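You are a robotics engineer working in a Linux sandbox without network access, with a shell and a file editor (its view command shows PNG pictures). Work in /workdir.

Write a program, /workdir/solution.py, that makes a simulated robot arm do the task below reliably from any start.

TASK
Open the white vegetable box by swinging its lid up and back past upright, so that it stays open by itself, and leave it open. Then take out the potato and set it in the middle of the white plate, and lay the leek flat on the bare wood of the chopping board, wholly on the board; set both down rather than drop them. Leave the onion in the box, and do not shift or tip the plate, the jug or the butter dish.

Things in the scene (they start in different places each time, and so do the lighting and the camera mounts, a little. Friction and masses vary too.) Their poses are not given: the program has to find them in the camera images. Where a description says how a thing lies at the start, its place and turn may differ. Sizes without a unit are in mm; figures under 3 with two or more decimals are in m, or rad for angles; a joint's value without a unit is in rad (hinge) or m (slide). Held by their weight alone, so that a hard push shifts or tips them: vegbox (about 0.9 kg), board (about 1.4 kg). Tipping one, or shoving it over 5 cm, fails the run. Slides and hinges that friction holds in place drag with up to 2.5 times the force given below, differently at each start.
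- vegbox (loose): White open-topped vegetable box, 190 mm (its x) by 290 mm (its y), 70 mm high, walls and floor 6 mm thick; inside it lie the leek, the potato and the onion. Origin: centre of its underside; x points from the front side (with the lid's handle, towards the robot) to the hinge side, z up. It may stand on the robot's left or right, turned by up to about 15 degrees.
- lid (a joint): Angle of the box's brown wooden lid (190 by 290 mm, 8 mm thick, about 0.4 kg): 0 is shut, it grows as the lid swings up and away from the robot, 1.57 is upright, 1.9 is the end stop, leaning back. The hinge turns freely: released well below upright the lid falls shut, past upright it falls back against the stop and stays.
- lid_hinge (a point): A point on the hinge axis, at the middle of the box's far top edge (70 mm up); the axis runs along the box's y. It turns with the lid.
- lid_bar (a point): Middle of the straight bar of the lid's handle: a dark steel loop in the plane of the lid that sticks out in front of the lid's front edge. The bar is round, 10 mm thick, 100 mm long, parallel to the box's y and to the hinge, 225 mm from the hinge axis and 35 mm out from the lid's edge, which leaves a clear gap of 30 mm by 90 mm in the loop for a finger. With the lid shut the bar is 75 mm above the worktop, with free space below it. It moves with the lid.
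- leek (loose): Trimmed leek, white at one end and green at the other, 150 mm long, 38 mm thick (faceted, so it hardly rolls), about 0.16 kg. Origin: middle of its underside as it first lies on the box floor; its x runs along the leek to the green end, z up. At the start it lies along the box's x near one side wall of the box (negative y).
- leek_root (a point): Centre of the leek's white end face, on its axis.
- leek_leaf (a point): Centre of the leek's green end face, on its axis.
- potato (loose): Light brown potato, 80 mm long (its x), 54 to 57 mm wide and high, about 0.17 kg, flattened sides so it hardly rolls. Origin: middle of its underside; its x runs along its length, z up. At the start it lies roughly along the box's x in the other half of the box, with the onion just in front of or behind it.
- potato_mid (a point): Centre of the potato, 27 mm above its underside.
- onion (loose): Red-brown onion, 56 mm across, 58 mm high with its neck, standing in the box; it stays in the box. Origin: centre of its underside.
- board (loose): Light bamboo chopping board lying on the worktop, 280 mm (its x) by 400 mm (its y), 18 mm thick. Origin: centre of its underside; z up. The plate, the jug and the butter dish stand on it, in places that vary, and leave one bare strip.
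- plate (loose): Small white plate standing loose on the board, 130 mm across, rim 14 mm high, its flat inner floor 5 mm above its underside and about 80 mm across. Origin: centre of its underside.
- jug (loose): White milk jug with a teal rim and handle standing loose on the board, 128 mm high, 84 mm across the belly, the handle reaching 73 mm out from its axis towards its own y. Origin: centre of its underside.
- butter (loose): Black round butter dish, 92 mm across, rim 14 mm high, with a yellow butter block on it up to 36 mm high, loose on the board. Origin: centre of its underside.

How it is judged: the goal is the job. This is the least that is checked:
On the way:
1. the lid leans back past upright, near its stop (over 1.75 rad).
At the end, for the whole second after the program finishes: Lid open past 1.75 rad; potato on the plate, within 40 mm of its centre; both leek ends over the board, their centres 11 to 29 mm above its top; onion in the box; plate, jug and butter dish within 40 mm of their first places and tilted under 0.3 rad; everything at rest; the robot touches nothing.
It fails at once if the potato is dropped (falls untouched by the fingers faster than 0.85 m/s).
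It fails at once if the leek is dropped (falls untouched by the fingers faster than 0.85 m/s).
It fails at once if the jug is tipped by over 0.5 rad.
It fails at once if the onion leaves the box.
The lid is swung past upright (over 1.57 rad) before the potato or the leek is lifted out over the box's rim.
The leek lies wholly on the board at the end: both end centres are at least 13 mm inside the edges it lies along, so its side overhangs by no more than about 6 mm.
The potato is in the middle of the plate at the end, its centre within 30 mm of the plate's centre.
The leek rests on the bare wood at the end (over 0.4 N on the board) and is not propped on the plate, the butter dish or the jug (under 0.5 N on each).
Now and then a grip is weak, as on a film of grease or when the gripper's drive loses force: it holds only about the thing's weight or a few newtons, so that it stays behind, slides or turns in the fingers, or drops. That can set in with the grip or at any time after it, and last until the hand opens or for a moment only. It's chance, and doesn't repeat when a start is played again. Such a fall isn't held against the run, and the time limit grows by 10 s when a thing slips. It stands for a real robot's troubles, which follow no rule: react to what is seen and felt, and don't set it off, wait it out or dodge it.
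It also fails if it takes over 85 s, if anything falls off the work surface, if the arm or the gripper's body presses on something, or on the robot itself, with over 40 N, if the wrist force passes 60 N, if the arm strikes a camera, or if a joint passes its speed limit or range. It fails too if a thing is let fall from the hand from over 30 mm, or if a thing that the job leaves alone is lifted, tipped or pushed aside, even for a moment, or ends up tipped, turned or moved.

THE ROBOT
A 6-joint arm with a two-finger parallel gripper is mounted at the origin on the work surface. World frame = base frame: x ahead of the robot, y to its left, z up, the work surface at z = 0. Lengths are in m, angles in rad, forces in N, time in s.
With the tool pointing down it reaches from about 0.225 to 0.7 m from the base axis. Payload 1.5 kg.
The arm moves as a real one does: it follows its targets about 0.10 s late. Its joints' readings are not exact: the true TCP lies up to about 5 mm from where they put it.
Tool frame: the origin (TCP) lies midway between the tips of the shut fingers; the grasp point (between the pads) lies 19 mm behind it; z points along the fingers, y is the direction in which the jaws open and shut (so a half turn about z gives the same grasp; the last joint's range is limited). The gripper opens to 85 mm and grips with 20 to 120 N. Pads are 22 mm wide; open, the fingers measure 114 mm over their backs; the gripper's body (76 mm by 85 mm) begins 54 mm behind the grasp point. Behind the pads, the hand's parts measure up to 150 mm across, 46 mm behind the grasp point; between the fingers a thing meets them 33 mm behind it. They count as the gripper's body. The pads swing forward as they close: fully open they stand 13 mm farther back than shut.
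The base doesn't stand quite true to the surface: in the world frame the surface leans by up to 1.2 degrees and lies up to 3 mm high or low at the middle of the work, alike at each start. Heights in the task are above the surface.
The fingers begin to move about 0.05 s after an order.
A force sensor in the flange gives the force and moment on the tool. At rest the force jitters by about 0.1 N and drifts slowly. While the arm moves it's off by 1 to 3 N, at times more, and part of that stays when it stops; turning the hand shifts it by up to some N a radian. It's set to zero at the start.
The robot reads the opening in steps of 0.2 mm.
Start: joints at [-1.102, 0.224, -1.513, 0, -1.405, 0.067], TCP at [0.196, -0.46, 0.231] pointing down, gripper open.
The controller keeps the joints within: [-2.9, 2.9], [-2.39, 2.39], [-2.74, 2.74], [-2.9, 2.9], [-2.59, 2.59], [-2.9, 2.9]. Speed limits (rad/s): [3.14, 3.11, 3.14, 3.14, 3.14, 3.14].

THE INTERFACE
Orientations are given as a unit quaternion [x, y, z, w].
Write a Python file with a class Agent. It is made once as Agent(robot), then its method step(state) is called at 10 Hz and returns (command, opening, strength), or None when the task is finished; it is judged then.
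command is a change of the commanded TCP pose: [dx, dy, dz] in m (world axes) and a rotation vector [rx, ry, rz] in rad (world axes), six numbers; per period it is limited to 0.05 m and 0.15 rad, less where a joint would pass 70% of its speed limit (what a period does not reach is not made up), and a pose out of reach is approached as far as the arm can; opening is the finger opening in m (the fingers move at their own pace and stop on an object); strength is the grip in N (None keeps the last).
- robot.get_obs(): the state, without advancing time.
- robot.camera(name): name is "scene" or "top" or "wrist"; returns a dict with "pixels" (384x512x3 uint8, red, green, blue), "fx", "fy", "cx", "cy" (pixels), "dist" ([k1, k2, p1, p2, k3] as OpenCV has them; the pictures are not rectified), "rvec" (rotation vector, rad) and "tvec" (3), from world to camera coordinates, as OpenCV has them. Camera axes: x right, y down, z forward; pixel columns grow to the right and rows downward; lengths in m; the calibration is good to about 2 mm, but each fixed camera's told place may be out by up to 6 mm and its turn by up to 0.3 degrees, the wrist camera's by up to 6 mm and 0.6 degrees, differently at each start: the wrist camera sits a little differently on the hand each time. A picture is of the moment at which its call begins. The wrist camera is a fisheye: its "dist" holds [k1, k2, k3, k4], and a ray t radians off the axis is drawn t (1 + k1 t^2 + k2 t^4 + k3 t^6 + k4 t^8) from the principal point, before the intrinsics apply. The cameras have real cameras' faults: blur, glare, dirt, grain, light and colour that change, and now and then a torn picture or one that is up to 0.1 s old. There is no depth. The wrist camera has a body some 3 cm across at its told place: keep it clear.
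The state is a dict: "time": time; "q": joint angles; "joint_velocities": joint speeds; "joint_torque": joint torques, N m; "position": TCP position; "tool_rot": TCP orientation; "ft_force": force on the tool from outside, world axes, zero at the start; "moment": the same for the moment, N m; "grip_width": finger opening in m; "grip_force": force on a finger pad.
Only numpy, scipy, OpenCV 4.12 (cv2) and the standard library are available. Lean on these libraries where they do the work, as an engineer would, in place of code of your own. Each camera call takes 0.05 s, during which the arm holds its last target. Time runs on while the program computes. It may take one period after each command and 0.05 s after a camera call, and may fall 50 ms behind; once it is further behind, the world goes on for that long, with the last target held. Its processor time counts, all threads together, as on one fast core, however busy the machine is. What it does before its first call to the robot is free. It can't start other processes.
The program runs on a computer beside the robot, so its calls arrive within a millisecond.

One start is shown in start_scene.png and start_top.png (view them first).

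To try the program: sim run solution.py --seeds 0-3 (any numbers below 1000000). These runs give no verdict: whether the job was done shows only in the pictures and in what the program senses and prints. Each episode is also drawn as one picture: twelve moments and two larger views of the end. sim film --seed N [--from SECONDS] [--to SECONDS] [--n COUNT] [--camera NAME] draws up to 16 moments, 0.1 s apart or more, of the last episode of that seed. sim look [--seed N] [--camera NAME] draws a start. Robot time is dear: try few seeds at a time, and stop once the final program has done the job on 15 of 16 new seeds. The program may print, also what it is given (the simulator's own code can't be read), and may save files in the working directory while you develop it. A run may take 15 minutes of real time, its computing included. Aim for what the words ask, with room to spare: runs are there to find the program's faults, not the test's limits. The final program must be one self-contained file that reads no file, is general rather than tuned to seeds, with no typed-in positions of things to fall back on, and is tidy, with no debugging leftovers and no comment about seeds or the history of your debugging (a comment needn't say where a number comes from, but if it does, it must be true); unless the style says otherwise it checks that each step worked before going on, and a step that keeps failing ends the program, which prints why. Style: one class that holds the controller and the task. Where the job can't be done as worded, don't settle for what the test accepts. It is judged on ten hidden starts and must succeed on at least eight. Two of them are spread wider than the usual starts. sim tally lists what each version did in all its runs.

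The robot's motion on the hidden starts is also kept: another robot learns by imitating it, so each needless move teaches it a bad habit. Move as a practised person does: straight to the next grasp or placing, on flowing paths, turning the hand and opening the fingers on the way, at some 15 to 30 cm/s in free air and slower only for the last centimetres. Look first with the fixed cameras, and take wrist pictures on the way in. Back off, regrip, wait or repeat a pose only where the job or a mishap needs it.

View /workdir/start_scene.png

View /workdir/start_top.png

```bash
cd /workdir; ls -la; sim --help; sim run --help; sim film --help; sim look --help; nproc; python3 -c "import sys,scipy,numpy;print(sys.version,scipy.__version__,numpy.__version__)"
```

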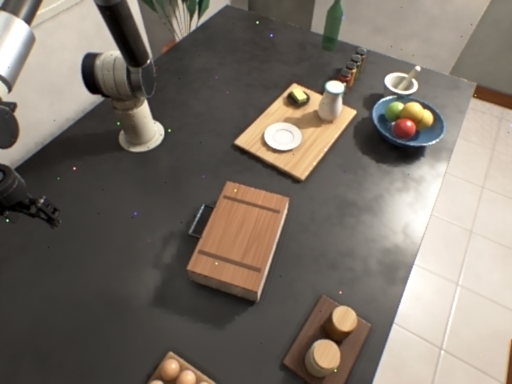

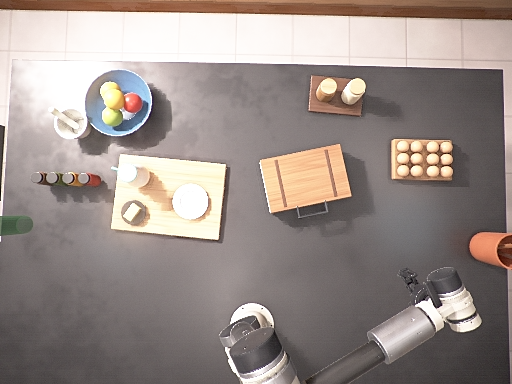

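```text
total 496
drwxr-xr-x  3 agent agent   4096 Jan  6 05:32 .
drwxr-xr-x 23 root  root    4096 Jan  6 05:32 ..
drwxr-xr-x  2 agent agent   4096 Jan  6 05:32 pics
-rw-r--r--  1 agent agent 232428 Jan  1  1970 start_scene.png
-rw-r--r--  1 agent agent 261260 Jan  1  1970 start_top.png
usage: sim [-h] {run,look,film,tally} ...

positional arguments:
  {run,look,film,tally}

options:
  -h, --help            show this help message and exit
usage: sim run [-h] [--seeds SEEDS] [--film] program

positional arguments:
  program

options:
  -h, --help     show this help message and exit
  --seeds SEEDS
  --film
usage: sim film [-h] [--seed SEED] [--from START] [--to STOP] [--n N]
                [--camera CAMERA]

options:
  -h, --help       show this help message and exit
  --seed SEED
  --from START
  --to STOP
  --n N
  --camera CAMERA
usage: sim look [-h] [--seed SEED] [--camera CAMERA]

options:
  -h, --help       show this help message and exit
  --seed SEED
  --camera CAMERA
4
3.13.15 (main, Aug  5 2026, 12:25:43) [GCC 15.3.0] 1.16.1 2.3.5
```

```bash
cd /workdir; ls pics; for s in 0 1 2; do sim look --seed $s; done; sim look --seed 0 --camera wrist; ls pics; sim tally
```

```text
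picture: /workdir/pics/look_1.png
picture: /workdir/pics/look_2.png
picture: /workdir/pics/look_3.png
picture: /workdir/pics/look_4.png
look_1.png
look_2.png
look_3.png
look_4.png
no runs yet
```

View /workdir/pics/look_1.png

View /workdir/pics/look_4.png

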